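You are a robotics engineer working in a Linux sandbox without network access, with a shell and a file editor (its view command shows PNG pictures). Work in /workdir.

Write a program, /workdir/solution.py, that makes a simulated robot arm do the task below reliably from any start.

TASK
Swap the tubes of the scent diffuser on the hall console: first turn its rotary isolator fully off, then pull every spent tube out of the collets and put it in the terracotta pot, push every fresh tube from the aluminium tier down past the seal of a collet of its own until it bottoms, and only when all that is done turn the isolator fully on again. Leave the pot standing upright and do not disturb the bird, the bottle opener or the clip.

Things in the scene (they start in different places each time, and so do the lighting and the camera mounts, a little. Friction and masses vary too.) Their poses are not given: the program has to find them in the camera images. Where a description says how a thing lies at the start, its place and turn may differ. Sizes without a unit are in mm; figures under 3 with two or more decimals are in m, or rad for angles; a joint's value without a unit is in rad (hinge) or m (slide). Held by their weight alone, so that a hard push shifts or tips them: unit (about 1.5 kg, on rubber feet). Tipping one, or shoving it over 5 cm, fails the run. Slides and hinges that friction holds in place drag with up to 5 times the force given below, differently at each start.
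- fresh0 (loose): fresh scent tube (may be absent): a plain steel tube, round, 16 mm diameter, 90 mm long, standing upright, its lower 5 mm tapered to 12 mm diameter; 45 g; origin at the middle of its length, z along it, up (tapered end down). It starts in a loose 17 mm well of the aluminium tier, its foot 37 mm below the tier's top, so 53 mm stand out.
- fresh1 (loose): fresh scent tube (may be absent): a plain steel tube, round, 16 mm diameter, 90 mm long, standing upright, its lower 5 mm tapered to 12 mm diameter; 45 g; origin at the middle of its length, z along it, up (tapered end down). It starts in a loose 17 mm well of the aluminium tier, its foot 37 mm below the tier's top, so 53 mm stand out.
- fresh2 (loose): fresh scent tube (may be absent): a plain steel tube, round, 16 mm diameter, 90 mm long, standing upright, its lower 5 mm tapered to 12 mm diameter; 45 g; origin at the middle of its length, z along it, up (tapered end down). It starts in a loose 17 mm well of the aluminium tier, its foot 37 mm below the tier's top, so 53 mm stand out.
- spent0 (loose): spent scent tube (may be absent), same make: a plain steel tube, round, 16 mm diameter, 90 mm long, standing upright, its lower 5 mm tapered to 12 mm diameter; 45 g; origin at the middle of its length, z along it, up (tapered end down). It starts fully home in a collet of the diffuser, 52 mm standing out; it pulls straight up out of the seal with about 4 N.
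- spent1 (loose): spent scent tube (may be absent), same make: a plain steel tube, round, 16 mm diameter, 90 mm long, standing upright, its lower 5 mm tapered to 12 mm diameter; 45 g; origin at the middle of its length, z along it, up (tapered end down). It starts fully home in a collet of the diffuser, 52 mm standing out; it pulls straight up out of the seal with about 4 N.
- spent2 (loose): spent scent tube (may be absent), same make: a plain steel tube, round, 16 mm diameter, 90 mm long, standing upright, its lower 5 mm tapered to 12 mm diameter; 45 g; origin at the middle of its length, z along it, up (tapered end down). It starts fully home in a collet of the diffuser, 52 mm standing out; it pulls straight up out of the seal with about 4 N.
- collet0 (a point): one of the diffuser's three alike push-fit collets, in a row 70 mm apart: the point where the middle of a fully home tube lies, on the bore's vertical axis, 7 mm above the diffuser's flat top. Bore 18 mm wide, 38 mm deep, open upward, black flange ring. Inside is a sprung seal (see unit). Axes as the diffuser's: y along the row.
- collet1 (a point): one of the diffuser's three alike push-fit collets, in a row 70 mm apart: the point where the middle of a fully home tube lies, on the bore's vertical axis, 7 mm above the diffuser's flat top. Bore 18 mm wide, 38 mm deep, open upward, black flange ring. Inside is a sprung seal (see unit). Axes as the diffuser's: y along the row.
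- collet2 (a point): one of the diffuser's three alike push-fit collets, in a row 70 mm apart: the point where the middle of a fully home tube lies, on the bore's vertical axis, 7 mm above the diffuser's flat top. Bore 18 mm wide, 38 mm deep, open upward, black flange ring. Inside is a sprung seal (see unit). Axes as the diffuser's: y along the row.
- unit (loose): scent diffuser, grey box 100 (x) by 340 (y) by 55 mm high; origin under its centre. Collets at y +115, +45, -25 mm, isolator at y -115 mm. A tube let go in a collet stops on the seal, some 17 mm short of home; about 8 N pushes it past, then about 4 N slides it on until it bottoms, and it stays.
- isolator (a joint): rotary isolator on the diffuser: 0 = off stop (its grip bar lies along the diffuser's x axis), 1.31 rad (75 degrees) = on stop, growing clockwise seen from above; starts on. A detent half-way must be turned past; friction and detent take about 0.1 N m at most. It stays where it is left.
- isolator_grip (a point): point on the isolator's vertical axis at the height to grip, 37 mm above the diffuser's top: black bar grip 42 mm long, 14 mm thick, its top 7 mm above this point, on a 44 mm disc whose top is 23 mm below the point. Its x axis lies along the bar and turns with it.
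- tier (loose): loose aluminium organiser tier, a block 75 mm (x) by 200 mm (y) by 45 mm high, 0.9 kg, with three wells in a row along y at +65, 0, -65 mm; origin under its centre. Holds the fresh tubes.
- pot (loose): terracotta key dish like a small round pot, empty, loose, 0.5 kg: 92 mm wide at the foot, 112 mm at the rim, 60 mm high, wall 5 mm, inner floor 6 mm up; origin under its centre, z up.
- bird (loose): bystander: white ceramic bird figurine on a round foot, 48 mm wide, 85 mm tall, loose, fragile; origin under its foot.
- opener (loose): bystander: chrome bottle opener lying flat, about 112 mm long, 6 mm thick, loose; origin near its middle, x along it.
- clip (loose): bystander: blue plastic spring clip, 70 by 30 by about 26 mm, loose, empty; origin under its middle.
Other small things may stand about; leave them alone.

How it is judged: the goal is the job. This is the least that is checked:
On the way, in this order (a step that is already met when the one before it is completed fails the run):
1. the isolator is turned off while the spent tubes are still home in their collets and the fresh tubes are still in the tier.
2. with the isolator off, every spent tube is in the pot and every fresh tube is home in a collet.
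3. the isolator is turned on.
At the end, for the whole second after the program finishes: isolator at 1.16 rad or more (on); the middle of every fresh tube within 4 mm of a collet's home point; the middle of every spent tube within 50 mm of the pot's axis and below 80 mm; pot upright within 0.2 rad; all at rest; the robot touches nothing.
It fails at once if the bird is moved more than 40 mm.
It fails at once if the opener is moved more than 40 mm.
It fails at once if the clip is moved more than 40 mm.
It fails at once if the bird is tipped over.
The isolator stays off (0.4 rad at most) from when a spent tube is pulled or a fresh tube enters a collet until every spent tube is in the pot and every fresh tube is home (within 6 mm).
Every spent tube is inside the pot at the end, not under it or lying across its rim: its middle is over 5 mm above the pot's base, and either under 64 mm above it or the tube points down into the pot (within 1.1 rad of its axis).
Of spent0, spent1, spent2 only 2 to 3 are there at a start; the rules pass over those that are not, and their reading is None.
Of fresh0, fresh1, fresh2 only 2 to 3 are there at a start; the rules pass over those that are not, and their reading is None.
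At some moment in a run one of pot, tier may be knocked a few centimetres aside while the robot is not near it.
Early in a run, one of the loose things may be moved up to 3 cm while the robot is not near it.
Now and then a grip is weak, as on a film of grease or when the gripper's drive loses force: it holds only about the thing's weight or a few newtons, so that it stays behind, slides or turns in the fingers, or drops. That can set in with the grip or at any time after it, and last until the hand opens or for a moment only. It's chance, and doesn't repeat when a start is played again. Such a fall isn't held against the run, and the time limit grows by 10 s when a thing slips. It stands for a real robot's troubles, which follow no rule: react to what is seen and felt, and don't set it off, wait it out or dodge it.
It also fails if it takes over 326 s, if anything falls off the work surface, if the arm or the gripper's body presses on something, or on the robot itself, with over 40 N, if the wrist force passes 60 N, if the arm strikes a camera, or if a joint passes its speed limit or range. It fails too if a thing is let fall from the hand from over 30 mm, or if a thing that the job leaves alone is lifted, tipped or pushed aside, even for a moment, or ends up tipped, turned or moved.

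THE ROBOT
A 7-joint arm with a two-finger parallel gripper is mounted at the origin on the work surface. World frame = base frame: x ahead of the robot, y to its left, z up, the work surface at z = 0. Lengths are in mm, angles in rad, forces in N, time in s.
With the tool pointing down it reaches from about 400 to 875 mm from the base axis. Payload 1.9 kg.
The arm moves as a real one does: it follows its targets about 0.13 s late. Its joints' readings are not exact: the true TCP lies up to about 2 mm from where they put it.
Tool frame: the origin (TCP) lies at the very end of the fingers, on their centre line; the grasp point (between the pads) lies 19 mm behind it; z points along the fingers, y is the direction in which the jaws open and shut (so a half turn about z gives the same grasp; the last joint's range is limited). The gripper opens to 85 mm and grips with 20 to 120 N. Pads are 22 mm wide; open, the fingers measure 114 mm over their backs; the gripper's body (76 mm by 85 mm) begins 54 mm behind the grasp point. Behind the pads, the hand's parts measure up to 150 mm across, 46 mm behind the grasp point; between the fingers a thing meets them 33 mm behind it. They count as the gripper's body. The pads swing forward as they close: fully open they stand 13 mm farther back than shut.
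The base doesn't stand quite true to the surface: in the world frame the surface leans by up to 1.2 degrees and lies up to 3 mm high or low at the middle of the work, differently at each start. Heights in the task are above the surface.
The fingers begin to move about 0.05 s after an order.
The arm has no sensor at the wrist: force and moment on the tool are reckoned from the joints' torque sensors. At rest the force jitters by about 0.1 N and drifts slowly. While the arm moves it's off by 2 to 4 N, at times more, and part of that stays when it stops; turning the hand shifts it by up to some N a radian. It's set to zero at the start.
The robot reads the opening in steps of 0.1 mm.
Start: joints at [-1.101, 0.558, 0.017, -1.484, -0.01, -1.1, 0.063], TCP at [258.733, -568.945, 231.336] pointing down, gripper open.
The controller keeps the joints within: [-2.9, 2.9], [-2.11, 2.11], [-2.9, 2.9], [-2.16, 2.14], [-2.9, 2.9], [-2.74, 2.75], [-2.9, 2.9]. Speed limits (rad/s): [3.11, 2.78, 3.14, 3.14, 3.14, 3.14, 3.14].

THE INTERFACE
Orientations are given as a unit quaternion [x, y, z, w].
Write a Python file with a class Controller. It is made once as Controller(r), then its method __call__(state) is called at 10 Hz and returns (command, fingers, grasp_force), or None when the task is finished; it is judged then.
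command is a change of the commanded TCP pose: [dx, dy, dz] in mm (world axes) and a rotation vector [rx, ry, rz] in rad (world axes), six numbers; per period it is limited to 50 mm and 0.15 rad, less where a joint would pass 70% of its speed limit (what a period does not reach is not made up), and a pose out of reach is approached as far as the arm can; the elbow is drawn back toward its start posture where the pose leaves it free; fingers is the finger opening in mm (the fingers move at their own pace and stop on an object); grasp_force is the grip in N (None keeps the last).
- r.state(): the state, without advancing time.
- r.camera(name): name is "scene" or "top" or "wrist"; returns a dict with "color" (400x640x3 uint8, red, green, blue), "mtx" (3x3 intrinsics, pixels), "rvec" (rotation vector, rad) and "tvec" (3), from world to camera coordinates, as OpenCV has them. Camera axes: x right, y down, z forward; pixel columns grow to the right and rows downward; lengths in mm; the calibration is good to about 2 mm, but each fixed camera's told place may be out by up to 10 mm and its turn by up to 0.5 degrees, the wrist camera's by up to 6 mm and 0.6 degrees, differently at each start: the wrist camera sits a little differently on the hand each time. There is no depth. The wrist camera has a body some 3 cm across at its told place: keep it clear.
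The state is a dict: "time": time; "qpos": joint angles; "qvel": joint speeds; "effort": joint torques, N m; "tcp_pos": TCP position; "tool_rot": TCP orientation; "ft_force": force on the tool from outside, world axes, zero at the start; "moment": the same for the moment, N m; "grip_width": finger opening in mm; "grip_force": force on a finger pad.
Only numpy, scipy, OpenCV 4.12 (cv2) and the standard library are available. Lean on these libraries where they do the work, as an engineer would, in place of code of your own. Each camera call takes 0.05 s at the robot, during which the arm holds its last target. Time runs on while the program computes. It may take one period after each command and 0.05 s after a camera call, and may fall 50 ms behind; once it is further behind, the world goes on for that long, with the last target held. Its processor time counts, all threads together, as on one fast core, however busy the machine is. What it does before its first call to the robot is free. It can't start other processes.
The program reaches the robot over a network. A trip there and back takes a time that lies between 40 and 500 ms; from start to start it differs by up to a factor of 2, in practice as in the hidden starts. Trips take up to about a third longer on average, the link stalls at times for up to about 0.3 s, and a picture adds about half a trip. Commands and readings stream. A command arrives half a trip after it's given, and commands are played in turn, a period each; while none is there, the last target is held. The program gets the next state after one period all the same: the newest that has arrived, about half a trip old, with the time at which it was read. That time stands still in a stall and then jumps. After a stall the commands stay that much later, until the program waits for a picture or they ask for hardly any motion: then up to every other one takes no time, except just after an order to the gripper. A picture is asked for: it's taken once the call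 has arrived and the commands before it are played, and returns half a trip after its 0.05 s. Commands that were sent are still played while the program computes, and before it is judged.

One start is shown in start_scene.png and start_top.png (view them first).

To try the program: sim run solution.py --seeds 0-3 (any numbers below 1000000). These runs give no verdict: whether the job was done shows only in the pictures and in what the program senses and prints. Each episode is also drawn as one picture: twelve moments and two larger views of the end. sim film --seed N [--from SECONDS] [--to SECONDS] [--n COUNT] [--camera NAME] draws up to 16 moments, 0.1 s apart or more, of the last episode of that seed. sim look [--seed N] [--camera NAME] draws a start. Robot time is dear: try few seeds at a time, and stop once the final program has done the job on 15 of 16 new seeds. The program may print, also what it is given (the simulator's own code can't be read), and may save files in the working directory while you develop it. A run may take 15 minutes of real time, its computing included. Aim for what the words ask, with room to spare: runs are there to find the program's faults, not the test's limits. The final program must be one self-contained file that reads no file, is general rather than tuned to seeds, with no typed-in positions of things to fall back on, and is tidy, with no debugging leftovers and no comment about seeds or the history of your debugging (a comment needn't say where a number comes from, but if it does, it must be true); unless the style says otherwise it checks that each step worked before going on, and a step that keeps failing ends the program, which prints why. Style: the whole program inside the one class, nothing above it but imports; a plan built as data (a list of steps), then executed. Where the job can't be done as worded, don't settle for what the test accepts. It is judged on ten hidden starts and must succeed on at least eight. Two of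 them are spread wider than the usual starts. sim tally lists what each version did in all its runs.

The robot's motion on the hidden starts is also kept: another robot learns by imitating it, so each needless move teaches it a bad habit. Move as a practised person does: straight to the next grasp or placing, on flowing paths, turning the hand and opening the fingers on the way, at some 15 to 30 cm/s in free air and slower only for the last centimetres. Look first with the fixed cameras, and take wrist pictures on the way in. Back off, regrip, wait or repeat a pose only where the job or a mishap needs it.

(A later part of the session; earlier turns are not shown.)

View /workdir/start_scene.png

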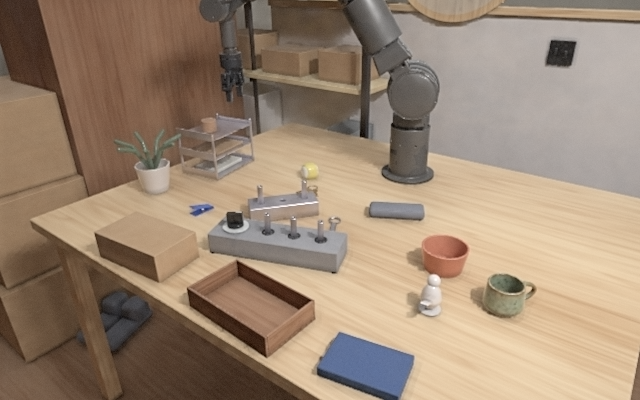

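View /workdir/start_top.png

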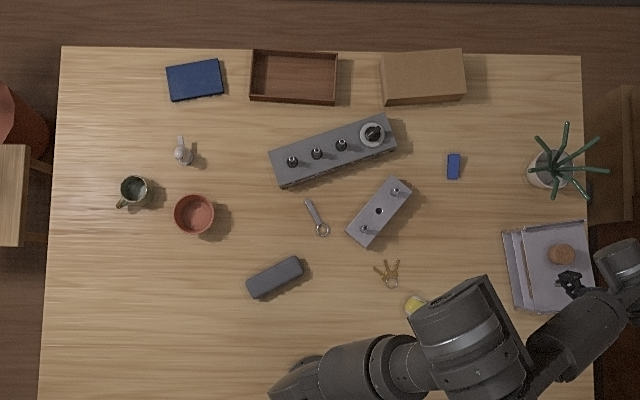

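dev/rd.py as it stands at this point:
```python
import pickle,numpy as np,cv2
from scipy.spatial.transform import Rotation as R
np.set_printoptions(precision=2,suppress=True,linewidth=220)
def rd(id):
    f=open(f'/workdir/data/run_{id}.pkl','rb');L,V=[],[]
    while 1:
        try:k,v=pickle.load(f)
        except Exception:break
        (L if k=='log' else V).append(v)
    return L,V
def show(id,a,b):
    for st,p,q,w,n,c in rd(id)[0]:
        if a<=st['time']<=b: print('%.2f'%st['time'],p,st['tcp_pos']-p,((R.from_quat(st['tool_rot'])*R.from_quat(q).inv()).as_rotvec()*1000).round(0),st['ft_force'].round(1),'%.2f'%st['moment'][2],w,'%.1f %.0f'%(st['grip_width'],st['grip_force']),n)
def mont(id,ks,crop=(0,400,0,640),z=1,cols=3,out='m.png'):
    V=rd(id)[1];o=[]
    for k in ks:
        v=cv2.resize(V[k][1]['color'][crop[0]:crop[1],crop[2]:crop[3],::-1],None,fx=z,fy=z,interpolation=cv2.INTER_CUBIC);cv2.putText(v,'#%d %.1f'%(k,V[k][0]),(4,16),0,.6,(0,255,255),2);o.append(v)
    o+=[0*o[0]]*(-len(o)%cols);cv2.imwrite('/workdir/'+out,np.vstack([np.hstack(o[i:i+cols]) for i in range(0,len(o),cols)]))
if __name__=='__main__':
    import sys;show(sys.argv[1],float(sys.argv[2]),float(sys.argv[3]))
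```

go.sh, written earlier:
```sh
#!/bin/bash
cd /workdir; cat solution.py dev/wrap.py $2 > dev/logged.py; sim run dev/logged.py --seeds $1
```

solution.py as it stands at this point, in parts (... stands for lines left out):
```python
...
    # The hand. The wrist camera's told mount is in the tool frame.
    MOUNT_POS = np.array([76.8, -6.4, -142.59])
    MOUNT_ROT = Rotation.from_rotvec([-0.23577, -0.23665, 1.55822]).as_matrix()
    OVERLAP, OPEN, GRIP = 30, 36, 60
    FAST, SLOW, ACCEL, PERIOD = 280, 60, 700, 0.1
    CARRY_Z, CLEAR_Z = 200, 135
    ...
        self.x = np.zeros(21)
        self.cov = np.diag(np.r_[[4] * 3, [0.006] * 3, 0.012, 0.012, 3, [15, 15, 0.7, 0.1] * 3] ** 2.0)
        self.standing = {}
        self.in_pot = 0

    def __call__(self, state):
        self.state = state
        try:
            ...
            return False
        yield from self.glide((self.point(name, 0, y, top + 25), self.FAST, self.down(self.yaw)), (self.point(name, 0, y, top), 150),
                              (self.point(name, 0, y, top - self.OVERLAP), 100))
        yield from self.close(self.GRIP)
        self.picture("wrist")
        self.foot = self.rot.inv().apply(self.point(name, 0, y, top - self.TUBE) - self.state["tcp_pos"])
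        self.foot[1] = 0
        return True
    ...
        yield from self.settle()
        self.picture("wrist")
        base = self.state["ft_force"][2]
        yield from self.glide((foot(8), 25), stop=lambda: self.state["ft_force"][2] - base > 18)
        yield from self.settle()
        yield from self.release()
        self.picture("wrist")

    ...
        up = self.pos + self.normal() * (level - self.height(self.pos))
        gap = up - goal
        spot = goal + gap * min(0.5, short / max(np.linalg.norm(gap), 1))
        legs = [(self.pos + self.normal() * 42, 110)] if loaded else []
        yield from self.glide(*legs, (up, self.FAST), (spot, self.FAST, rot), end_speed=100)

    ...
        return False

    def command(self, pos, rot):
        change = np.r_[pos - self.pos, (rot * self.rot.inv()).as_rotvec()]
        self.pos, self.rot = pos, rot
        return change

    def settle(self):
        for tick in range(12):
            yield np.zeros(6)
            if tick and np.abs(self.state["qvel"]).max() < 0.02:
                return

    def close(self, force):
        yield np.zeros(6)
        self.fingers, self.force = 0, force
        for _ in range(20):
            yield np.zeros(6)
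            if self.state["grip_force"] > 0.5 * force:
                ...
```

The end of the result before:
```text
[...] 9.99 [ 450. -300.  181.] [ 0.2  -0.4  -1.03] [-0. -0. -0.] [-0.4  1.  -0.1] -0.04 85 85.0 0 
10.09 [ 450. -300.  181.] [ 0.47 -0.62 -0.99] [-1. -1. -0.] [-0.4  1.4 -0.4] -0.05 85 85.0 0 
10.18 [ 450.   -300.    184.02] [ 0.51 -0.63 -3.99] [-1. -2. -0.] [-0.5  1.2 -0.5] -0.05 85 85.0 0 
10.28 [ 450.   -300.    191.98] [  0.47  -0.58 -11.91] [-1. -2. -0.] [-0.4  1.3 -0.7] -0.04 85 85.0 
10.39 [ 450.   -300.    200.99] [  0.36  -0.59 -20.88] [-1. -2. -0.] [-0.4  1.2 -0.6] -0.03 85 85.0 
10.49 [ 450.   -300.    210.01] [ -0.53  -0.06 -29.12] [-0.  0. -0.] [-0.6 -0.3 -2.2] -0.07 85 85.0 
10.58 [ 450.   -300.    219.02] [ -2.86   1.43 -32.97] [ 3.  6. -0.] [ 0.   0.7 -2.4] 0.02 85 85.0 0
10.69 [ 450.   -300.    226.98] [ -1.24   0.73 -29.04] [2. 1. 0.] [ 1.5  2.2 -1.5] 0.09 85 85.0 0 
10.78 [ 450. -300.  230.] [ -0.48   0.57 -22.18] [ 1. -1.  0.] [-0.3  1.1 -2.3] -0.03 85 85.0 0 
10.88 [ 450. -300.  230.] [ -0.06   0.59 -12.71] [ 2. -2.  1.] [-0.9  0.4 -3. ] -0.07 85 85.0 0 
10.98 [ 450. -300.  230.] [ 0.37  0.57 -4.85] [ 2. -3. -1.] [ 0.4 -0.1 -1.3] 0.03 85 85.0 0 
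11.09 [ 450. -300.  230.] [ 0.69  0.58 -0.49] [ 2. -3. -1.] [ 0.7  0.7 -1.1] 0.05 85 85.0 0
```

```bash
cd /workdir; python3 - <<'E'
s=open('solution.py').read()
s=s.replace("= 30, 36, 60","= 30, 36, 25")
s=s.replace("        self.in_pot = 0\n","        self.in_pot = 0\n        self.preload, self.bias = 0.0, np.zeros(6)\n")
s=s.replace('''        change = np.r_[pos - self.pos, (rot * self.rot.inv()).as_rotvec()]
        self.pos, self.rot = pos, rot
''','''        out = np.r_[pos[:2], 0] / np.hypot(*pos[:2])
        bias = self.preload * np.r_[322 * out, np.cross(out, [0, 0, 1])]
        change = np.r_[pos - self.pos, (rot * self.rot.inv()).as_rotvec()] + bias - self.bias
        self.pos, self.rot, self.bias = pos, rot, bias
        self.preload *= 0.8
''')
s=s.replace('''        yield from self.close(self.GRIP)
        self.picture("wrist")
''','''        self.preload = 0.004
        yield from self.close(self.GRIP)
''')
s=s.replace('''        yield np.zeros(6)
        self.fingers, self.force = 0, force
''','''        yield np.zeros(6)
        self.fingers, self.force = 0, force
        yield self.command(self.pos, self.rot)
''')
s=s.replace("* 42, 110)","* 42, 90)")
s=s.replace('''        yield from self.glide((foot(8), 25), stop=lambda: self.state["ft_force"][2] - base > 18)
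        yield from self.settle()
''','''        yield from self.glide((foot(21), 30), (foot(10), 4), stop=lambda: self.state["ft_force"][2] - base > 18)
        for _ in range(5): yield np.zeros(6)
''')
open('solution.py','w').write(s)
E
dev/go.sh 1 | tee out.txt;  python3 dev/rd.py 983713 3.5 35
```

```text
seed 1: ran (52.68 s)
  peaks (forces smoothed over 0.04 s; joint_speed as a share of its limit): {'wrist_N': 41.88, 'joint_speed': 0.24}
  printed:
    id 983713
    0.0 #1 fit None 1.0 [2.11 4.17 1.37 0.  ] [2.1 4.2 1.4] [0.1 2.3 3.3 0.  0. ] 0.0
    2.5 #2 fit unit 0.91 [592.19 -23.03  -0.01   0.17] [2.2 4.3 1.5] [-1.1  1.5  3.2 -1.9 -2.7] -0.2
    8.6 #4 fit unit 0.86 [590.5  -22.99  -0.06   0.17] [1.9 3.2 1.3] [  1.5   7.8   1.6 -14.1  -4.3] -1.2
       top unit 0 [  0.5 -25.  107. ] 0.92
       top unit 1 [  1.  45. 107.] 0.87
       top unit 2 None 0.0
    12.2 #5 fit pot 0.82 [436.13 165.29  -0.14   0.  ] [1.9 3.2 1.3] [  1.6   8.1   1.5 -12.9  -4.5] -1.3
    15.9 #7 fit unit 0.79 [587.37 -21.65   0.12   0.16] [2.  3.6 1.3] [  0.9   5.6   1.9 -13.9  -2.8] -1.1
       top unit 0 None -0.0
       top unit 1 [  1.   45.5 107. ] 0.69
       top unit 2 None -0.04
    19.2 #8 fit pot 0.5 [432.08 164.67  -0.2    0.  ] [2.  3.6 1.3] [  0.9   5.7   1.9 -13.8  -2.8] -1.1
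    23.3 #10 fit tier 0.73 [ 449.76 -162.78    0.06   -0.35] [2.1 3.5 1.3] [  0.6   5.8   1.8 -14.4  -3.1] -1.0
       top tier 0 [  0.5 -64.5  98. ] 0.54
       top tier 1 [ 0.5  0.5 98. ] 0.61
       top tier 2 [ 0.5 65.  98. ] 0.66
    27.3 #11 fit unit 0.84 [582.32 -22.78   0.09   0.17] [2.1 3.5 1.3] [  0.5   6.    1.8 -15.   -2.9] -1.1
    34.1 #14 fit tier 0.87 [ 447.56 -160.66    0.03   -0.39] [2.1 3.5 1.3] [  0.3   6.1   1.6 -15.1  -3. ] -1.1
       top tier 0 None 0.0
       top tier 1 None 0.19
       top tier 2 [ 1. 65. 98.] 0.66
    34.5 #15 fit tier 0.81 [ 447.58 -160.72   -0.     -0.39] [2.1 3.5 1.3] [  0.1   6.    1.6 -15.2  -3. ] -1.1
       top tier 0 None 0.04
       top tier 1 None 0.11
       top tier 2 [ 0.5 65.  98. ] 0.63
    37.5 #16 fit unit 0.87 [582.07 -22.87   0.15   0.17] [2.1 3.5 1.3] [  0.3   5.9   1.8 -15.3  -2.8] -1.1
    44.2 #19 fit unit 0.85 [581.92 -23.15   0.22   0.17] [2.1 3.6 1.2] [  0.5   5.7   1.9 -16.3  -2.6] -1.1
seed 1 drawn, picture: /workdir/pics/film_30_1.png
1 run
3.51 [ 611.37 -136.23   80.09] [ 4.82  0.33 26.08] [-1. -7.  2.] [ 1.2  2.9 -0. ] 0.13 44 43.9 0 turn_isolator/glide
3.60 [ 611.36 -136.23   77.11] [ 4.62 -0.72 21.58] [-2. -7.  1.] [2.3 1.6 0.7] 0.20 44 43.9 0 turn_isolator/glide
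3.72 [ 611.36 -136.23   77.11] [ 2.56 -0.93 12.48] [-2. -4.  0.] [0.7 1.7 0. ] 0.09 44 43.9 0 turn_isolator/close
3.81 [ 611.36 -136.23   77.11] [ 1.56 -0.99  6.  ] [-2. -2.  0.] [-0.2  3.1 -0.4] 0.02 0 43.9 0 turn_isolator/close
3.92 [ 611.36 -136.23   77.11] [ 0.57 -1.05  1.26] [-3. -0.  0.] [0.5 1.8 1.7] 0.06 0 43.9 0 turn_isolator/close
4.01 [ 611.36 -136.23   77.11] [ 0.4  -1.19  0.5 ] [-3.  0.  1.] [0.3 1.8 1.8] 0.05 0 36.9 0 turn_isolator/close
4.12 [ 611.36 -136.23   77.11] [ 0.4  -1.42  0.58] [-4. -0.  2.] [0.5 2.2 1.3] 0.07 0 20.7 0 turn_isolator/close
4.22 [ 611.36 -136.23   77.11] [ 0.62 -1.35  0.69] [ -4.  -1. -26.] [ 1.4 -0.1  7. ] 0.09 0 13.3 33 turn_isolator/glide
4.30 [ 611.36 -136.23   77.11] [ 0.57 -1.39  0.71] [ -4.  -2. -61.] [2.3 1.5 6.3] 0.07 0 13.3 33 turn_isolator/glide
4.41 [ 611.36 -136.23   77.11] [ 0.55 -1.36  0.74] [  -4.   -2. -131.] [3.4 0.3 4.7] -0.05 0 13.3 33 turn_isolator/glide
4.52 [ 611.36 -136.23   77.11] [ 0.56 -1.34  0.72] [  -4.   -2. -198.] [ 4.4 -1.3  4.1] -0.03 0 13.3 33 turn_isolator/glide
4.61 [ 611.36 -136.23   77.11] [ 0.66 -1.27  0.4 ] [  -4.   -3. -255.] [ 1.9 -3.7 32.2] -0.06 0 13.3 37 turn_isolator/glide
4.72 [ 611.36 -136.23   77.11] [ 0.81 -1.17  0.37] [  -4.   -2. -272.] [ 2.  -3.8 33.1] 0.05 0 13.3 37 turn_isolator/glide
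4.82 [ 611.36 -136.23   77.11] [ 0.9  -1.09  0.4 ] [  -4.   -2. -278.] [ 4.  -4.5 32.6] 0.19 0 13.3 37 turn_isolator/glide
4.90 [ 611.36 -136.23   77.11] [ 0.98 -1.01  0.4 ] [  -3.   -3. -295.] [ 3.3 -4.2 32.6] 0.12 0 13.3 37 turn_isolator/glide
5.02 [ 611.36 -136.23   77.11] [ 1.08 -0.89  0.37] [  -3.   -3. -280.] [ 5.1 -3.7 33. ] 0.25 0 13.3 37 turn_isolator/glide
5.10 [ 611.36 -136.23   77.11] [ 1.12 -0.81  0.37] [  -3.   -3. -296.] [ 5.3 -2.  32.8] 0.28 0 13.3 37 turn_isolator/glide
5.21 [ 611.36 -136.23   77.11] [ 1.21 -0.67  0.37] [  -2.   -3. -288.] [ 5.7 -1.2 33. ] 0.34 0 13.3 37 turn_isolator/glide
5.30 [ 611.36 -136.23   77.11] [ 1.28 -0.54  0.36] [  -2.   -3. -295.] [ 4.4 -1.2 32.8] 0.26 0 13.3 37 turn_isolator/glide
5.40 [ 611.36 -136.23   77.11] [ 1.33 -0.4   0.35] [  -2.   -3. -295.] [ 5.6 -1.6 34.3] 0.31 0 13.3 37 turn_isolator/glide
5.52 [ 611.36 -136.23   77.11] [ 1.38 -0.25  0.35] [  -1.   -3. -280.] [ 5.6  0.3 33.1] 0.43 0 13.3 37 turn_isolator/glide
5.62 [ 611.36 -136.23   77.11] [ 1.43 -0.11  0.33] [  -1.   -3. -279.] [ 3.1  0.5 33.5] 0.33 0 13.3 37 turn_isolator/glide
5.71 [ 611.36 -136.23   77.11] [1.46 0.03 0.32] [  -1.   -3. -273.] [ 3.8  0.9 34.3] 0.39 0 13.3 37 turn_isolator/glide
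5.80 [ 611.36 -136.23   77.11] [1.5  0.16 0.3 ] [  -1.   -3. -225.] [ 3.3  1.  35.6] 0.37 0 13.3 37 turn_isolator/glide
5.92 [ 611.36 -136.23   77.11] [1.52 0.34 0.28] [  -0.   -3. -154.] [ 0.3  4.4 37.6] 0.56 0 13.3 37 turn_isolator/glide
6.02 [ 611.36 -136.23   77.11] [1.52 0.46 0.27] [  1.  -3. -85.] [-0.5  3.6 36.8] 0.51 0 13.3 37 turn_isolator/settle
6.11 [ 611.36 -136.23   77.11] [1.51 0.52 0.27] [  1.  -3. -45.] [ 0.3  5.  37. ] 0.56 0 13.3 37 turn_isolator/settle
6.22 [ 611.36 -136.23   77.11] [1.51 0.54 0.26] [  1.  -3. -15.] [-0.9  5.9 37.4] 0.09 0 13.3 38 turn_isolator/settle
6.31 [ 611.36 -136.23   77.11] [1.44 0.41 0.28] [ 0. -3. -4.] [ 1.5 11.2 35.7] -0.12 0 13.3 38 turn_isolator/settle
6.42 [ 611.36 -136.23   77.11] [1.04 0.37 0.22] [-0. -4.  1.] [10.4  8.2 35.5] -0.02 0 13.3 39 turn_isolator/settle
6.51 [ 611.36 -136.23   77.11] [0.9  0.38 0.22] [-1. -5.  2.] [15.5  7.  35.5] -0.05 0 13.3 40 turn_isolator/settle
6.61 [ 611.36 -136.23   77.11] [0.8  0.41 0.44] [-1. -6.  2.] [17.2  6.2 18.9] 0.02 0 13.3 38 turn_isolator/settle
6.71 [ 611.36 -136.23   77.11] [-0.12  0.47  0.53] [-0. -5.  2.] [13.6  6.9 15.2] 0.02 0 13.3 37 turn_isolator/settle
6.82 [ 611.36 -136.23   77.11] [-0.68  0.5   0.54] [-0. -4.  1.] [14.3  7.  15. ] -0.01 0 13.3 38 turn_isolator/settle
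6.91 [ 611.36 -136.23   77.11] [-0.65  0.49  0.52] [-0. -4.  1.] [13.7  7.1 16.3] 0.00 0 13.3 38 turn_isolator/settle
7.02 [ 611.36 -136.23   77.11] [-0.67  0.49  0.52] [-0. -4.  1.] [14.1  7.1 16. ] 0.01 0 13.3 38 turn_isolator/settle
7.11 [ 611.36 -136.23   77.11] [-0.66  0.49  0.53] [-0. -4.  1.] [14.1  7.2 15.9] 0.01 0 13.3 38 turn_isolator/settle
7.21 [ 611.36 -136.23   77.11] [-0.64  0.49  0.53] [-0. -4.  1.] [14.1  7.1 16. ] 0.01 36 13.3 38 turn_isolator/release
7.30 [ 611.36 -136.23   77.11] [-0.64  0.5   0.53] [-0. -4.  1.] [14.1  7.2 16. ] 0.01 36 13.3 38 turn_isolator/release
7.39 [ 611.36 -136.23   77.11] [-1.64  0.63 -0.11] [ 0. -2.  4.] [ 3.1  7.1 -0.2] 0.62 36 18.0 0 turn_isolator/release
7.51 [ 611.37 -136.22   80.16] [-4.19  0.82 -4.91] [1. 4. 2.] [1.2 8.3 0.5] 0.70 36 34.9 0 pick/approach/glide
7.79 [ 611.39 -136.2    88.85] [ -0.99  -0.06 -12.09] [0. 1. 1.] [2.6 7.9 0.7] 0.68 36 36.0 0 pick/approach/glide
7.88 [ 611.41 -136.16  103.37] [ -0.76   0.06 -26.26] [1. 1. 1.] [2.5 7.5 0.3] 0.64 36 36.0 0 pick/approach/glide
7.99 [ 611.45 -136.11  120.71] [ -1.33   0.01 -42.69] [1. 4. 0.] [3.8 6.8 0.8] 0.60 36 36.0 0 pick/approach/glide
8.08 [ 611.23 -134.64  134.05] [ -2.09  -1.37 -52.02] [2. 8. 1.] [ 2.6  8.  -1.2] 0.69 36 36.0 0 pick/approach/glide
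8.19 [ 610.14 -127.99  145.17] [ -0.4   -8.11 -48.63] [2. 7. 5.] [ 2.9  8.3 -2.1] 0.70 36 36.0 0 pick/approach/glide
8.30 [ 608.24 -116.57  151.  ] [  3.04 -19.66 -34.33] [ 0.  1. 13.] [ 2.4  6.1 -0.8] 0.54 36 36.0 0 pick/approach/glide
8.39 [ 606.02 -103.3   152.61] [  5.69 -31.85 -21.32] [-0. -2. 20.] [ 1.7  7.8 -1.5] 0.70 36 36.0 0 pick/approach/glide
8.50 [604.07 -91.65 153.5 ] [  6.58 -37.75  -9.9 ] [-1. -3. 25.] [2.4 6.1 0. ] 0.57 36 36.0 0 pick/approach/glide
8.60 [602.3  -81.17 148.17] [  8.62 -38.06   3.16] [-0. -9. 17.] [ 1.5  7.  -0.2] 0.61 36 36.0 0 pick/glide
8.88 [599.9  -66.87 140.88] [  5.67 -24.01  14.25] [ 1. -8.  5.] [2.2 6.7 1.5] 0.53 36 36.0 0 pick/glide
8.99 [598.09 -56.18 135.01] [  6.23 -33.9   19.06] [  1. -10.   0.] [2.6 6.4 0.5] 0.62 36 36.0 0 pick/glide
9.08 [596.86 -49.27 126.62] [  6.39 -34.63  24.96] [  0. -13.  -3.] [4.3 4.  0.8] 0.44 36 36.0 0 pick/glide
9.18 [596.36 -47.13 115.88] [  4.97 -23.74  30.31] [  0. -12.  -2.] [3.5 6.7 1. ] 0.58 36 36.0 0 pick/glide
9.28 [596.2  -47.17 104.94] [  3.07 -11.08  33.54] [ 0. -7.  1.] [1.5 8.5 0.5] 0.68 36 36.0 0 pick/glide
9.39 [596.07 -47.21  95.9 ] [ 1.72 -2.61 32.59] [ 0. -4.  3.] [2.  7.  0.7] 0.56 36 36.0 0 pick/glide
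9.48 [595.95 -47.25  86.86] [ 1.01  0.06 31.64] [ 0. -2.  2.] [3.7 6.2 1.2] 0.51 36 36.0 0 pick/glide
9.58 [595.83 -47.29  78.76] [ 0.41  0.08 28.38] [-0. -0.  1.] [1.9 9.1 1.9] 0.77 36 36.0 0 pick/glide
9.69 [595.79 -47.3   75.8 ] [ 0.04 -0.46 20.58] [-0.  1. -2.] [3.7 8.5 2.2] 0.74 36 36.0 0 pick/glide
9.78 [595.79 -47.3   75.8 ] [ 0.04 -0.62 12.57] [-0.  0. -3.] [0.2 6.8 1.8] 0.56 36 36.0 0 pick/close
9.88 [595.79 -47.3   75.8 ] [-0.16 -0.58  5.39] [ 0.  0. -2.] [ 0.8  7.4 -0.1] 0.61 0 36.0 0 pick/close
9.98 [595.79 -47.3   75.8 ] [-0.52 -0.44  0.54] [ 0.  1. -1.] [ 1.4  6.6 -0.6] 0.55 0 36.0 0 pick/close
10.08 [595.79 -47.3   75.8 ] [-0.3  -0.37 -0.11] [ 0.  0. -1.] [2.2 6.6 0.6] 0.57 0 28.9 0 pick/close
10.18 [595.84 -47.28  79.51] [ 0.11 -0.35 -3.72] [-0. -2. -1.] [1.6 9.8 6.3] 0.55 0 15.3 17 discard/approach/glide
10.28 [595.96 -47.25  87.89] [ -0.05  -0.76 -11.99] [-1. -3. -0.] [ 2.8  5.5 -1. ] 0.58 0 15.1 26 discard/approach/glide
10.39 [596.09 -47.21  96.8 ] [ -0.45  -0.73 -20.82] [-1. -3. -0.] [ 3.8  4.5 -2.2] 0.59 0 15.1 25 discard/approach/glide
10.48 [596.21 -47.17 105.7 ] [ -1.47  -0.72 -29.6 ] [-0. -1.  0.] [ 8.7  5.  -3.8] 0.69 0 15.1 25 discard/approach/glide
10.59 [596.34 -47.13 114.63] [ -4.32   0.18 -33.31] [1. 8. 0.] [ 4.8  6.7 -9.4] 0.63 0 15.1 25 discard/approach/glide
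10.69 [596.51 -47.08 127.08] [ -3.24  -0.04 -34.82] [1. 6. 0.] [ 0.8  7.3 -3.5] 0.63 0 15.1 26 discard/approach/glide
10.78 [596.78 -47.   146.32] [ -2.12  -0.08 -43.19] [ 1.  2. -0.] [ 0.5  8.7 -1.4] 0.62 0 15.1 26 discard/approach/glide
10.88 [596.9  -46.73 165.47] [ -0.91  -0.45 -51.78] [-0. -1.  0.] [ 4.5  7.5 -2.5] 0.67 0 15.1 26 discard/approach/glide
10.99 [594.37 -43.46 181.55] [  2.28  -3.96 -54.36] [-0. -1.  0.] [ 3.5  8.4 -2.6] 0.73 0 15.1 26 discard/approach/glide
11.09 [586.98 -34.64 193.29] [  9.82 -12.72 -48.89] [-0. -0. -0.] [ 1.7  7.9 -3.1] 0.68 0 15.1 26 discard/approach/glide
11.18 [576.56 -22.45 197.54] [ 20.52 -24.59 -37.12] [-0. -2. -0.] [ 2.9  7.3 -0.1] 0.65 0 15.1 26 discard/approach/glide
11.28 [564.82  -8.82 197.39] [ 30.18 -35.38 -18.64] [-0. -3.  2.] [ 3.4  4.7 -2. ] 0.46 0 15.1 26 discard/approach/glide
11.38 [549.14   9.39 196.72] [ 43.1  -46.03  -3.72] [ -0. -10.  -0.] [5.1 7.5 0.3] 0.70 0 15.1 26 discard/approach/glide
11.47 [531.09  30.34 195.95] [ 53.98 -56.15   4.1 ] [  0. -13.  -0.] [ 6.   4.7 -0.1] 0.46 0 15.1 26 discard/approach/glide
11.59 [513.01  51.32 195.18] [ 53.8  -60.53   4.6 ] [ 0. -2.  0.] [ 3.5  6.4 -0.1] 0.60 0 15.1 26 discard/approach/glide
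11.69 [494.93  72.31 194.41] [ 56.74 -63.98   4.3 ] [-0. -1. -0.] [ 3.5  5.5 -1.2] 0.51 0 15.1 26 discard/approach/glide
11.79 [476.85  93.29 193.64] [ 57.49 -64.62   4.4 ] [-0. -0.  0.] [2.6 5.7 0. ] 0.50 0 15.1 26 discard/approach/glide
11.89 [459.65 113.26 192.91] [ 56.74 -63.44   4.73] [ 0. -1.  1.] [ 4.6  7.  -0.9] 0.62 0 15.1 26 discard/approach/glide
11.98 [446.61 128.4  192.36] [ 53.22 -59.24   4.72] [ 0. -1.  1.] [ 2.8  5.8 -0.5] 0.51 0 15.1 26 discard/approach/glide
12.09 [437.77 138.67 191.98] [ 42.53 -46.86   4.3 ] [ 0. -1.  1.] [3.1 6.1 0.6] 0.53 0 15.1 26 discard/approach/glide
12.18 [430.9  144.99 183.02] [ 33.74 -35.06  12.68] [ 0. -1.  2.] [ 2.8  6.5 -1.1] 0.53 0 15.1 26 discard/glide
12.47 [422.11 153.01 167.84] [ 16.57 -13.52  26.34] [ 1. -2.  5.] [2.8 7.2 1.4] 0.58 0 15.1 26 discard/glide
12.57 [416.1  158.39 151.03] [ 22.01 -18.66  41.97] [ 1. -4.  0.] [3.3 7.2 2.7] 0.66 0 15.1 26 discard/glide
12.68 [413.02 161.01 134.16] [ 20.14 -16.76  51.91] [ 3. -9. -3.] [3.3 7.8 3. ] 0.69 0 15.1 26 discard/glide
12.77 [412.17 161.52 116.83] [ 13.6  -10.56  56.88] [ 3. -8. -2.] [1.4 7.3 0.8] 0.61 0 15.1 26 discard/glide
12.87 [411.98 161.45 101.63] [ 7.14 -4.33 55.76] [ 3. -7. -0.] [2.6 8.5 0.8] 0.71 0 15.1 26 discard/glide
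12.97 [411.86 161.41  92.45] [ 3.02 -0.79 46.98] [ 3. -5.  1.] [3.2 7.  1.6] 0.60 0 15.1 26 discard/glide
13.07 [411.76 161.37  84.73] [ 1.93  0.29 39.75] [ 3. -5. -1.] [2.4 8.2 1.2] 0.70 0 15.1 26 discard/glide
13.17 [411.66 161.34  77.01] [ 1.19  0.24 31.85] [ 2. -4. -3.] [2.  6.6 0.8] 0.55 0 15.1 26 discard/glide
13.27 [411.56 161.31  69.39] [ 0.74 -0.07 27.69] [ 1. -2. -3.] [3.4 8.3 1.1] 0.72 0 15.1 26 discard/glide
13.37 [411.52 161.29  66.03] [ 0.81 -0.05 22.3 ] [ 1. -2. -2.] [3.4 7.1 1.5] 0.62 0 15.1 26 discard/glide
13.47 [411.52 161.29  66.03] [ 0.78 -0.02 14.35] [ 1. -3. -1.] [3.4 8.6 2.1] 0.75 0 15.1 26 discard/settle
13.55 [411.52 161.29  66.03] [ 0.51 -0.1   7.78] [ 1. -2. -1.] [3.8 8.7 0.4] 0.75 0 15.1 26 discard/settle
13.67 [411.52 161.29  66.03] [-0.26 -0.45  1.39] [-1.  1. -1.] [3.4 7.8 0.4] 0.68 0 15.1 26 discard/settle
13.77 [411.52 161.29  66.03] [ 0.04 -0.69  0.71] [-1. -1. -0.] [ 2.1 10.7 32.6] 0.72 0 15.1 29 discard/settle
13.86 [411.52 161.29  66.03] [-0.09 -0.71  0.78] [-0. -1. -0.] [ 2.2 10.3 27.7] 0.74 0 15.1 29 discard/settle
13.97 [411.52 161.29  66.03] [-0.32 -0.72  0.84] [-0. -1. -0.] [ 2.8 10.3 22.2] 0.76 0 15.1 28 discard/settle
14.07 [411.52 161.29  66.03] [-0.54 -0.75  0.89] [-0. -1. -0.] [ 3.2 10.2 18.1] 0.75 0 15.1 28 discard/settle
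14.17 [411.52 161.29  66.03] [-0.74 -0.79  0.94] [ 0. -1. -0.] [ 4.  10.4 14.8] 0.77 0 15.1 27 discard/settle
14.27 [411.52 161.29  66.03] [-0.92 -0.92  0.84] [-0. -1. -0.] [ 4.7 11.6 23.5] 0.77 28 15.1 28 discard/release
14.38 [411.52 161.29  66.03] [-1.12 -1.01  0.83] [-0. -1. -0.] [ 4.7 11.9 24. ] 0.75 28 15.1 28 discard/release
14.47 [411.57 161.31  69.5 ] [-1.8  -1.19 -3.03] [-0. -0. -1.] [ 1.5  8.4 -0. ] 0.74 28 22.2 0 pick/approach/glide
14.74 [411.7  161.35  79.57] [ -2.83  -1.77 -14.25] [-2.  2. -0.] [3.1 9.2 0.1] 0.79 28 28.0 0 pick/approach/glide
14.86 [411.91 161.43  96.33] [ -2.98  -1.76 -30.82] [-2.  3. -0.] [ 2.6  9.3 -0.6] 0.80 28 28.0 0 pick/approach/glide
14.95 [413.26 160.62 115.62] [ -4.31  -1.01 -48.53] [-4.  6. -0.] [ 2.1  9.  -1.4] 0.76 28 28.0 0 pick/approach/glide
15.05 [418.94 156.27 133.04] [-10.03   3.5  -57.76] [-4.  9. -0.] [ 1.1  7.9 -3.1] 0.67 28 28.0 0 pick/approach/glide
15.16 [430.04 147.46 145.34] [-20.25  13.19 -52.73] [-1.  7. -1.] [ 1.5  7.8 -3.1] 0.65 28 28.0 0 pick/approach/glide
15.26 [444.13 136.12 150.68] [-32.56  24.95 -39.57] [ 3.  5. -4.] [ 3.1  7.6 -3.4] 0.69 28 28.0 0 pick/approach/glide
15.35 [459.5  123.68 151.67] [-44.48  37.17 -24.79] [ 6.  4. -2.] [ 2.3  7.4 -0.8] 0.59 28 28.0 0 pick/approach/glide
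15.46 [479.23 107.7  152.29] [-53.72  47.03 -10.57] [7. 2. 3.] [ 1.7  6.8 -0.2] 0.54 28 28.0 0 pick/approach/glide
< truncated lines 147-188 >
...ide
20.12 [434.4  165.1   92.07] [ 2.67 -0.06 44.14] [ 2. -6.  4.] [3.2 8.1 1. ] 0.67 0 15.1 26 discard/glide
20.21 [434.3  165.08  84.56] [ 1.4   0.44 36.41] [ 2. -6.  2.] [1.4 6.8 1.1] 0.57 0 15.1 26 discard/glide
20.31 [434.2  165.06  77.05] [ 0.65  0.09 29.25] [ 0. -4. -1.] [ 3.1  8.2 -1.5] 0.72 0 15.1 26 discard/glide
20.41 [434.09 165.04  69.68] [ 0.3   0.04 26.19] [-0. -2. -0.] [2.8 8.1 0.4] 0.70 0 15.1 26 discard/glide
20.52 [434.05 165.03  66.51] [ 0.55  0.29 20.92] [ 0. -3.  0.] [2.6 7.2 2. ] 0.61 0 15.1 26 discard/glide
20.61 [434.05 165.03  66.51] [ 0.51  0.36 13.91] [ 0. -3.  1.] [3.  5.9 1.6] 0.51 0 15.1 26 discard/settle
20.71 [434.05 165.03  66.51] [0.06 0.22 6.31] [-0. -2.  1.] [1.1 6.6 2.9] 0.55 0 15.1 26 discard/settle
20.81 [434.05 165.03  66.51] [-0.55  0.05  1.28] [-1.  0.  1.] [2.3 5.9 1.5] 0.52 0 15.1 26 discard/settle
20.89 [434.05 165.03  66.51] [-0.43  0.13  0.32] [-1.  0.  2.] [ 2.   5.9 20.7] 0.53 28 15.1 28 discard/release
21.01 [434.05 165.03  66.51] [-0.39  0.26  0.32] [-0.  0.  3.] [ 1.9  5.2 21.6] 0.58 28 15.1 28 discard/release
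21.09 [434.05 165.03  66.51] [-0.5   0.06  0.15] [0. 0. 1.] [2.2 5.7 0.2] 0.51 28 18.6 0 discard/release
21.20 [434.1  165.04  69.78] [-0.46 -0.13 -3.05] [ 1. -0. -0.] [ 3.2  6.1 -0.1] 0.53 28 27.9 0 pick/approach/glide
21.50 [434.23 165.07  79.29] [ -0.95  -1.14 -12.92] [-0.  1. -1.] [2.1 7.6 1. ] 0.65 28 28.0 0 pick/approach/glide
21.61 [434.45 165.11  95.13] [ -1.31  -0.98 -28.77] [-1.  1. -0.] [2.9 7.4 1.1] 0.64 28 28.0 0 pick/approach/glide
21.70 [434.67 164.13 113.87] [ -2.95  -0.68 -47.08] [-3.  4. -0.] [ 2.3  7.6 -0.4] 0.65 28 28.0 0 pick/approach/glide
21.80 [434.69 158.23 131.02] [ -5.95   4.08 -58.13] [-6. 12. -0.] [ 3.3  8.  -2.2] 0.71 28 28.0 0 pick/approach/glide
21.90 [434.41 145.42 143.74] [ -4.04  18.13 -55.77] [-2.  9. -0.] [ 0.8  6.4 -1.2] 0.53 28 28.0 0 pick/approach/glide
22.00 [433.88 128.24 149.56] [ -2.89  35.53 -43.31] [ 1.  7. -3.] [ 3.1  7.8 -2. ] 0.64 28 28.0 0 pick/approach/glide
22.11 [433.22 109.54 150.51] [ -2.76  51.92 -25.33] [ 5.  6. -3.] [ 1.9  8.6 -0.8] 0.65 28 28.0 0 pick/approach/glide
22.19 [432.4   86.57 150.45] [ -1.97  67.49 -13.4 ] [5. 4. 3.] [ 1.4  9.2 -1. ] 0.70 28 28.0 0 pick/approach/glide
22.30 [431.46  60.2  150.38] [ 2.4  77.3  -2.59] [ 6. -3.  4.] [1.6 9.4 0.5] 0.78 28 28.0 0 pick/approach/glide
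22.40 [430.51  33.65 150.32] [ 7.69 86.16  2.33] [  7. -10.   4.] [2.2 9.5 0.3] 0.74 28 28.0 0 pick/approach/glide
22.51 [429.56   7.11 150.25] [ 6.85 87.84  2.61] [ 4. -6.  6.] [2.1 9.2 1.5] 0.75 28 28.0 0 pick/approach/glide
22.61 [428.61 -19.43 150.19] [ 6.61 88.13  2.49] [ 1. -3.  8.] [ 1.2 10.3 -0.7] 0.86 28 28.0 0 pick/approach/glide
22.70 [427.66 -45.98 150.12] [ 7.09 89.69  2.62] [-0. -4.  9.] [ 3.6  9.4 -0.8] 0.82 28 28.0 0 pick/approach/glide
22.81 [426.71 -72.52 150.05] [ 7.33 86.62  2.78] [-2. -4. 11.] [ 2.4  9.4 -0.1] 0.80 28 28.0 0 pick/approach/glide
22.91 [425.77 -99.06 149.99] [ 7.43 86.32  2.89] [-3. -4. 11.] [ 3.   9.8 -0.5] 0.82 28 28.0 0 pick/approach/glide
23.00 [ 424.88 -123.75  149.92] [ 6.57 86.55  3.15] [-2. -4. 10.] [0.1 9.9 0.8] 0.82 28 28.0 0 pick/approach/glide
23.11 [ 424.21 -142.66  149.88] [ 3.4  76.7   3.12] [-2. -3. 10.] [2.8 7.6 0.2] 0.66 28 28.0 0 pick/approach/glide
23.21 [ 423.75 -155.44  149.85] [ 2.09 63.14  2.79] [-3. -4.  9.] [ 4.1  8.6 -0.4] 0.76 28 28.0 0 pick/approach/glide
23.30 [ 424.7  -166.88  145.66] [ 0.47 51.79  6.9 ] [-3. -4.  8.] [2.2 8.4 1.3] 0.75 28 28.0 0 pick/glide
23.58 [ 426.1  -183.9   139.44] [-2.76 29.42 12.2 ] [-2. -3.  2.] [ 2.7  9.9 -0.1] 0.89 28 28.0 0 pick/glide
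23.69 [ 427.52 -201.12  133.15] [-3.88 43.74 17.6 ] [-1. -3.  4.] [ 3.9  9.9 -0.5] 0.78 28 28.0 0 pick/glide
23.78 [ 428.49 -212.84  128.62] [-5.01 46.25 19.22] [-0.  0.  4.] [ 3.5 10.   0.6] 0.79 28 28.0 0 pick/glide
23.89 [ 429.08 -220.7   121.41] [-5.47 35.37 19.86] [-2.  3. -1.] [ 2.6  9.2 -0.2] 0.80 28 28.0 0 pick/glide
23.99 [ 429.17 -223.52  111.07] [-5.11 21.69 23.54] [-2.  5. -4.] [ 1.8 10.2  0.1] 0.89 28 28.0 0 pick/glide
24.09 [ 429.01 -223.58   99.9 ] [-3.46  9.58 28.87] [-2.  4. -5.] [ 1.1  7.2 -0.6] 0.64 28 28.0 0 pick/glide
24.18 [ 428.88 -223.6    90.67] [-1.46  2.79 31.62] [-1.  1. -4.] [2.  8.8 3.1] 0.79 28 28.0 0 pick/glide
24.29 [ 428.75 -223.63   81.43] [ 1.57 -1.12 30.96] [-2. -3. -2.] [1.7 8.5 1.7] 0.74 28 28.0 0 pick/glide
24.39 [ 428.62 -223.66   73.07] [ 5.52 -2.73 29.71] [-4. -8. -0.] [2.1 8.6 0.1] 0.75 28 28.0 0 pick/glide
24.49 [ 428.58 -223.67   69.98] [ 4.28 -1.76 22.36] [-3. -6.  1.] [3.3 8.3 0.7] 0.72 28 28.0 0 pick/glide
24.58 [ 428.58 -223.67   69.98] [ 2.51 -0.99 13.39] [-1. -4.  1.] [3.9 7.9 0.7] 0.68 28 28.0 0 pick/close
24.68 [ 428.58 -223.67   69.98] [ 1.24 -0.51  5.13] [-0. -1.  1.] [2.8 8.4 1.6] 0.72 0 28.0 0 pick/close
24.79 [ 428.58 -223.67   69.98] [ 0.32 -0.27  0.63] [0. 0. 0.] [2.1 7.8 1.6] 0.66 0 28.0 0 pick/close
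24.89 [ 428.58 -223.67   69.98] [ 0.5  -0.49  0.15] [-0. -1.  0.] [2.7 7.3 1.7] 0.63 0 19.6 0 pick/close
24.98 [ 428.63 -223.66   73.66] [ 0.94 -0.8  -3.52] [-1. -3.  0.] [1.6 8.6 6. ] 0.65 0 15.1 27 insert/approach/glide
25.08 [ 428.75 -223.63   82.  ] [  0.89  -0.85 -11.88] [-1. -3.  0.] [1.3 9.6 6.6] 0.66 0 15.1 27 insert/approach/glide
25.18 [ 428.88 -223.6    90.87] [  0.77  -0.9  -20.75] [-1. -3.  0.] [1.2 9.7 6.8] 0.67 0 15.1 27 insert/approach/glide
25.27 [ 429.01 -223.58   99.73] [  0.51  -0.78 -29.05] [-1. -3.  0.] [ 3.8  7.7 -0.3] 0.71 0 15.1 27 insert/approach/glide
25.39 [ 429.14 -223.55  108.6 ] [ -2.71   1.55 -31.39] [ 5.  3. -2.] [ 2.9  5.5 -2.4] 0.55 0 15.1 27 insert/approach/glide
25.48 [ 429.32 -223.51  120.86] [ -4.05   3.07 -35.11] [ 9.  3. -5.] [ 2.3  7.1 -2.9] 0.71 0 15.1 27 insert/approach/glide
25.58 [ 429.59 -223.45  139.87] [ -2.83   1.75 -43.25] [ 7.  0. -5.] [ 2.4  9.  -2.3] 0.72 0 15.1 27 insert/approach/glide
25.69 [ 429.99 -223.17  160.65] [ -1.67   0.1  -53.18] [ 3. -2. -4.] [ 4.2  9.3 -2.6] 0.82 0 15.1 27 insert/approach/glide
25.78 [ 431.9  -219.42  178.46] [ -3.29  -3.66 -60.56] [ 3. -0. -2.] [ 2.8  8.  -2.1] 0.69 0 15.1 27 insert/approach/glide
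25.88 [ 436.71 -209.11  192.63] [ -7.97 -13.59 -60.02] [ 3.  1. -2.] [ 2.3  8.3 -2.7] 0.70 0 15.1 27 insert/approach/glide
25.98 [ 443.74 -193.67  199.32] [-14.1  -28.66 -45.08] [ 3. -0. -2.] [ 4.   5.8 -0.8] 0.54 0 15.1 27 insert/approach/glide
26.08 [ 451.39 -176.63  200.09] [-19.85 -42.99 -26.71] [ 2. -2. -3.] [ 1.2  5.2 -1.8] 0.50 0 15.1 27 insert/approach/glide
26.19 [ 460.72 -155.83  199.24] [-24.77 -55.06  -9.53] [ 1. -4. -5.] [ 2.3  7.1 -1.9] 0.65 0 15.1 27 insert/approach/glide
26.29 [ 471.86 -130.97  198.23] [-30.19 -67.46   0.29] [-0. -5. -8.] [ 2.7  4.8 -0.8] 0.44 0 15.1 27 insert/approach/glide
26.39 [ 483.14 -105.81  197.21] [-35.08 -77.74   4.13] [ -2.  -4. -12.] [ 1.3  5.  -0.8] 0.48 0 15.1 27 insert/approach/glide
26.48 [494.42 -80.65 196.18] [-39.06 -86.73   5.41] [ -2.  -4. -13.] [ 1.7  5.5 -1.4] 0.50 0 15.1 27 insert/approach/glide
26.58 [505.7  -55.49 195.16] [-38.4  -86.72   7.32] [ -2.  -7. -12.] [ 2.   5.9 -0.1] 0.51 0 15.1 27 insert/approach/glide
26.69 [516.98 -30.34 194.13] [-37.11 -84.86   8.18] [ -2.  -9. -11.] [1.7 6.8 0.7] 0.59 0 15.1 27 insert/approach/glide
26.78 [528.26  -5.18 193.11] [-37.93 -86.97   8.25] [ -1.  -9. -11.] [1.8 5.6 0.2] 0.47 0 15.1 27 insert/approach/glide
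26.80 [539.54  19.98 192.08] [ -47.3  -107.93    9.1 ] [ -1.  -9. -11.] [2.3 5.1 0.1] 0.46 0 15.1 27 insert/approach/glide
26.98 [550.21  43.8  191.11] [-37.89 -87.25   7.98] [-0. -8. -6.] [ 1.6  8.  -1.5] 0.52 0 15.1 27 insert/approach/glide
27.08 [558.38  62.01 190.37] [-41.58 -94.11   7.4 ] [-1. -6. -6.] [1.8 4.5 0. ] 0.48 0 15.1 27 insert/approach/glide
27.18 [563.87  74.26 189.87] [-38.87 -90.15   7.47] [ -1.  -6. -11.] [ 0.9  5.4 -1.1] 0.53 0 15.1 27 insert/approach/glide
27.28 [564.77  82.37 179.2 ] [-28.56 -74.16  17.11] [ -1.  -6. -10.] [ 1.5  5.7 -1.2] 0.49 0 15.1 27 insert/glide
27.68 [565.42  88.99 164.25] [ -1.97 -16.81  27.02] [-0. -3. -1.] [2.5 6.2 0.4] 0.49 0 15.1 27 insert/glide
27.77 [565.47  91.07 149.49] [ -2.14 -17.7   40.57] [-1. -1. -4.] [3.  5.8 2.1] 0.56 0 15.1 27 insert/glide
27.88 [565.29  91.05 137.25] [  2.07 -10.62  45.23] [ 0. -7. -4.] [ 2.   6.8 -0.3] 0.59 0 15.1 27 insert/glide
27.98 [565.19  91.03 130.68] [ 5.42 -3.37 39.19] [  1. -11.  -0.] [2.5 7.6 2. ] 0.60 0 15.1 27 insert/glide
28.07 [565.1   91.01 124.7 ] [ 3.17 -0.49 29.8 ] [-0. -4.  2.] [3.6 6.6 0.2] 0.56 0 15.1 27 insert/glide
28.18 [565.05  91.   121.22] [ 1.43 -0.4  18.71] [-2. -0.  2.] [ 3.6  8.3 -0.4] 0.72 0 15.1 27 insert/glide
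28.27 [565.05  91.   121.22] [ 0.9  -0.65 11.4 ] [-2. -0.  2.] [3.1 6.4 1. ] 0.57 0 15.1 27 insert/settle
28.35 [565.05  91.   121.22] [ 0.88 -0.75  7.08] [-2. -1.  2.] [3.8 6.7 1.4] 0.60 0 15.1 27 insert/settle
28.48 [565.05  91.   121.22] [ 0.58 -0.93  1.93] [-3. -1.  2.] [2.9 6.2 1.5] 0.53 0 15.1 27 insert/settle
28.56 [565.03  90.99 119.62] [ 0.45 -0.95  2.28] [-3. -1.  2.] [2.3 6.6 0.6] 0.57 0 15.1 27 insert/glide
28.88 [564.99  90.98 116.69] [ 0.3  -0.23  4.93] [-0. -1.  0.] [ 2.7  7.  -0.3] 0.61 0 15.1 27 insert/glide
28.98 [564.94  90.98 113.76] [ 0.4  -0.11  7.78] [-0. -1. -0.] [ 3.1  7.1 -0.3] 0.62 0 15.1 27 insert/glide
29.08 [564.9   90.97 110.82] [0.6  0.02 9.53] [ 0. -2.  0.] [3.7 8.1 0.7] 0.71 0 15.1 27 insert/glide
29.18 [564.86  90.96 107.89] [0.44 0.03 9.79] [ 0. -2.  0.] [ 3.8  8.5 -0.2] 0.75 0 15.1 27 insert/glide
29.28 [564.82  90.95 104.95] [0.18 0.02 9.05] [ 0. -1.  0.] [2.4 8.2 1.1] 0.70 0 15.1 27 insert/glide
29.38 [564.78  90.94 102.02] [0.13 0.04 9.12] [ 0. -0.  0.] [2.  7.6 1.4] 0.64 0 15.1 27 insert/glide
29.48 [564.74  90.93  99.09] [0.15 0.05 8.92] [ 0. -0.  0.] [2.7 8.3 1.9] 0.71 0 15.1 27 insert/glide
29.57 [564.69  90.92  96.15] [0.16 0.08 9.32] [ 0. -0.  0.] [3.3 8.  1.8] 0.70 0 15.1 27 insert/glide
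29.68 [564.65  90.91  93.22] [0.18 0.11 9.35] [ 0. -1.  0.] [3.3 7.9 1.5] 0.68 0 15.1 27 insert/glide
29.77 [564.61  90.9   90.29] [ 0.24  0.12 10.01] [ 1. -1.  0.] [1.7 6.6 0.6] 0.56 0 15.1 27 insert/glide
29.88 [564.57  90.89  87.35] [0.29 0.15 9.56] [ 1. -1.  0.] [2.9 6.9 0.7] 0.58 0 15.1 27 insert/glide
29.98 [564.53  90.88  84.42] [0.68 0.18 9.98] [ 1. -2.  1.] [2.9 7.  5.3] 0.65 0 15.1 27 insert/glide
30.07 [564.49  90.87  81.48] [ 0.99  0.25 10.48] [ 1. -2.  1.] [1.2 7.6 9. ] 0.56 0 15.1 27 insert/glide
30.17 [564.46  90.87  80.06] [0.75 0.11 9.11] [ 0. -2.  1.] [2.1 8.6 6.7] 0.68 0 15.1 27 insert/glide
30.27 [564.46  90.87  79.67] [0.69 0.01 6.19] [ 0. -2.  1.] [3.  9.5 5.6] 0.77 0 15.1 27 insert/glide
30.38 [564.45  90.87  79.28] [ 0.63 -0.06  3.51] [-0. -2.  2.] [3.1 9.6 6.5] 0.80 0 15.1 27 insert/glide
30.48 [564.45  90.86  78.89] [0.43 0.11 2.07] [ 1. -1.  0.] [4.8 8.8 5.1] 0.87 0 15.1 27 insert/glide
30.57 [564.44  90.86  78.5 ] [0.29 0.34 1.57] [ 1. -1.  1.] [5.2 8.3 4.2] 0.84 0 15.1 27 insert/glide
30.68 [564.44  90.86  78.11] [0.2  0.7  1.59] [ 1. -1.  2.] [4.9 8.3 4.3] 0.83 0 15.1 27 insert/glide
30.77 [564.43  90.86  77.72] [0.22 0.89 1.69] [ 1. -1.  2.] [4.5 9.6 4.8] 0.83 0 15.1 27 insert/glide
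30.88 [564.42  90.86  77.33] [0.25 0.91 1.7 ] [ 1. -1.  2.] [4.9 8.9 6.2] 0.79 0 15.1 27 insert/glide
30.98 [564.42  90.86  76.94] [0.22 0.9  1.65] [ 1. -1.  2.] [5.3 9.  5.9] 0.78 0 15.1 27 insert/glide
31.07 [564.41  90.86  76.54] [0.11 0.65 1.59] [ 1. -1. -0.] [ 4.7 10.7  4.6] 0.74 0 15.1 27 insert/glide
31.18 [564.41  90.86  76.15] [0.08 0.55 1.55] [ 1. -1. -0.] [ 4.4 11.   4.9] 0.74 0 15.1 27 insert/glide
31.27 [564.4   90.85  75.76] [0.07 0.47 1.55] [ 1. -1.  0.] [ 4.2 10.9  5.1] 0.69 0 15.1 27 insert/glide
31.38 [564.4   90.85  75.37] [0.1  0.32 1.55] [ 1. -1. -0.] [ 4.2 11.   7.7] 0.66 0 15.1 28 insert/glide
31.48 [564.39  90.85  74.98] [0.22 0.23 1.84] [ 1. -1. -0.] [ 3.4 11.6 12.8] 0.64 0 15.1 28 insert/glide
31.57 [564.38  90.85  74.59] [0.37 0.19 2.19] [ 1. -2. -0.] [ 2.4 11.8 16.3] 0.62 0 15.1 29 insert/glide
31.66 [564.38  90.85  74.59] [0.49 0.16 2.13] [ 1. -2. -0.] [ 1.7 12.6 20.7] 0.65 0 15.1 29 insert
31.78 [564.38  90.85  74.59] [0.67 0.1  2.04] [ 1. -2.  0.] [ 0.7 13.3 26. ] 0.64 0 15.1 30 insert
31.87 [564.38  90.85  74.59] [0.8  0.04 1.98] [ 1. -3. -0.] [ 0.2 13.4 29. ] 0.63 0 15.1 30 insert
31.96 [564.38  90.85  74.59] [0.84 0.01 1.96] [ 1. -3. -0.] [ 0.3 14.  29.3] 0.65 0 15.1 30 insert
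32.08 [564.38  90.85  74.59] [ 0.86 -0.02  1.97] [ 1. -3. -0.] [ 0.1 14.1 29.2] 0.65 0 15.1 30 insert
32.18 [564.38  90.85  74.59] [ 0.86 -0.03  1.97] [ 1. -3. -0.] [ 0.1 14.3 29. ] 0.64 36 15.1 30 insert/release
32.28 [564.38  90.85  74.59] [ 0.87 -0.07  1.97] [ 1. -3. -0.] [ 0.1 14.4 28.8] 0.63 36 15.1 30 insert/release
32.38 [564.43  90.86  77.84] [ 0.31 -0.49 -1.91] [ 0. -2. -0.] [1.2 8.4 1.2] 0.74 36 21.0 0 pick/approach/glide
32.67 [564.58  90.89  87.35] [ -1.08  -1.17 -13.14] [-1.  2. -0.] [1.3 8.4 2. ] 0.70 36 36.0 0 pick/approach/glide
32.77 [564.78  90.86 103.08] [ -1.28  -1.12 -28.86] [-1.  2. -0.] [1.1 8.4 2.1] 0.70 36 36.0 0 pick/approach/glide
32.86 [563.79  88.11 121.01] [ -0.54   2.05 -46.64] [-1.  2.  0.] [2.5 7.9 1. ] 0.65 36 36.0 0 pick/approach/glide
32.96 [560.21  79.63 136.55] [ -1.06  10.17 -57.07] [-3. 12.  1.] [ 3.4  7.6 -0.8] 0.65 36 36.0 0 pick/approach/glide
33.07 [554.    65.49 145.92] [  5.39  24.73 -49.97] [-1. 11.  1.] [ 1.7  8.1 -0.8] 0.66 36 36.0 0 pick/approach/glide
33.17 [546.71  49.14 149.03] [ 13.28  40.36 -32.53] [1. 5. 3.] [2.8 8.9 0.7] 0.72 36 36.0 0 pick/approach/glide
33.27 [538.47  30.73 149.15] [ 19.68  54.12 -17.31] [2. 2. 7.] [ 3.1  8.8 -1.9] 0.69 36 36.0 0 pick/approach/glide
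33.38 [528.01   7.4  149.18] [31.03 63.5  -2.3 ] [  3. -11.   7.] [3.6 7.9 0.4] 0.63 36 36.0 0 pick/approach/glide
33.48 [517.16 -16.82 149.23] [33.95 68.8   2.02] [ 0. -9.  5.] [ 2.4  9.5 -0.2] 0.81 36 36.0 0 pick/approach/glide
33.57 [506.31 -41.03 149.27] [34.68 74.38  1.97] [-2. -1.  5.] [2.7 8.4 0.4] 0.70 36 36.0 0 pick/approach/glide
33.67 [495.46 -65.25 149.31] [34.84 74.69  1.58] [-1.  0.  4.] [ 3.9  9.2 -0.6] 0.78 36 36.0 0 pick/approach/glide
33.77 [485.32 -87.89 149.35] [35.47 75.89  1.72] [-2.  0.  3.] [ 5.2  8.9 -1.1] 0.79 36 36.0 0 pick/approach/glide
33.87 [ 477.62 -105.07  149.38] [32.91 69.92  1.84] [-1.  0.  3.] [ 3.1  8.6 -1.2] 0.73 36 36.0 0 pick/approach/glide
33.98 [ 472.4  -116.73  149.39] [26.48 55.67  1.88] [-1.  0.  3.] [ 4.9  7.6 -0.2] 0.69 36 36.0 0 pick/approach/glide
34.08 [ 472.65 -114.7   150.84] [16.01 30.94  0.55] [-1.  0.  2.] [ 2.9  8.3 -0.1] 0.76 36 36.0 0 pick/approach/glide
34.37 [ 473.34 -108.36  150.02] [-0.38 -9.31  0.82] [-1. -0. -3.] [2.5 7.1 0.9] 0.64 36 36.0 0 pick/approach/glide
34.46 [ 473.6  -104.76  138.58] [ -1.01 -12.86  11.95] [-1. -0. -2.] [2.1 7.3 1.3] 0.63 36 36.0 0 pick/glide
34.73 [ 473.79 -101.23  123.43] [-1.05 -9.96 27.15] [-0. -0. -2.] [ 1.8  6.  -0.8] 0.49 36 36.0 0 pick/glide
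34.85 [ 473.71 -100.19  109.84] [ 0.1  -9.55 40.29] [-1. -4. -1.] [2.9 5.6 0.1] 0.55 36 36.0 0 pick/glide
34.95 [ 473.54 -100.22   98.29] [ 1.7  -6.99 45.93] [ -2. -11.  -3.] [2.5 6.  2.8] 0.53 36 36.0 0 pick/glide
```

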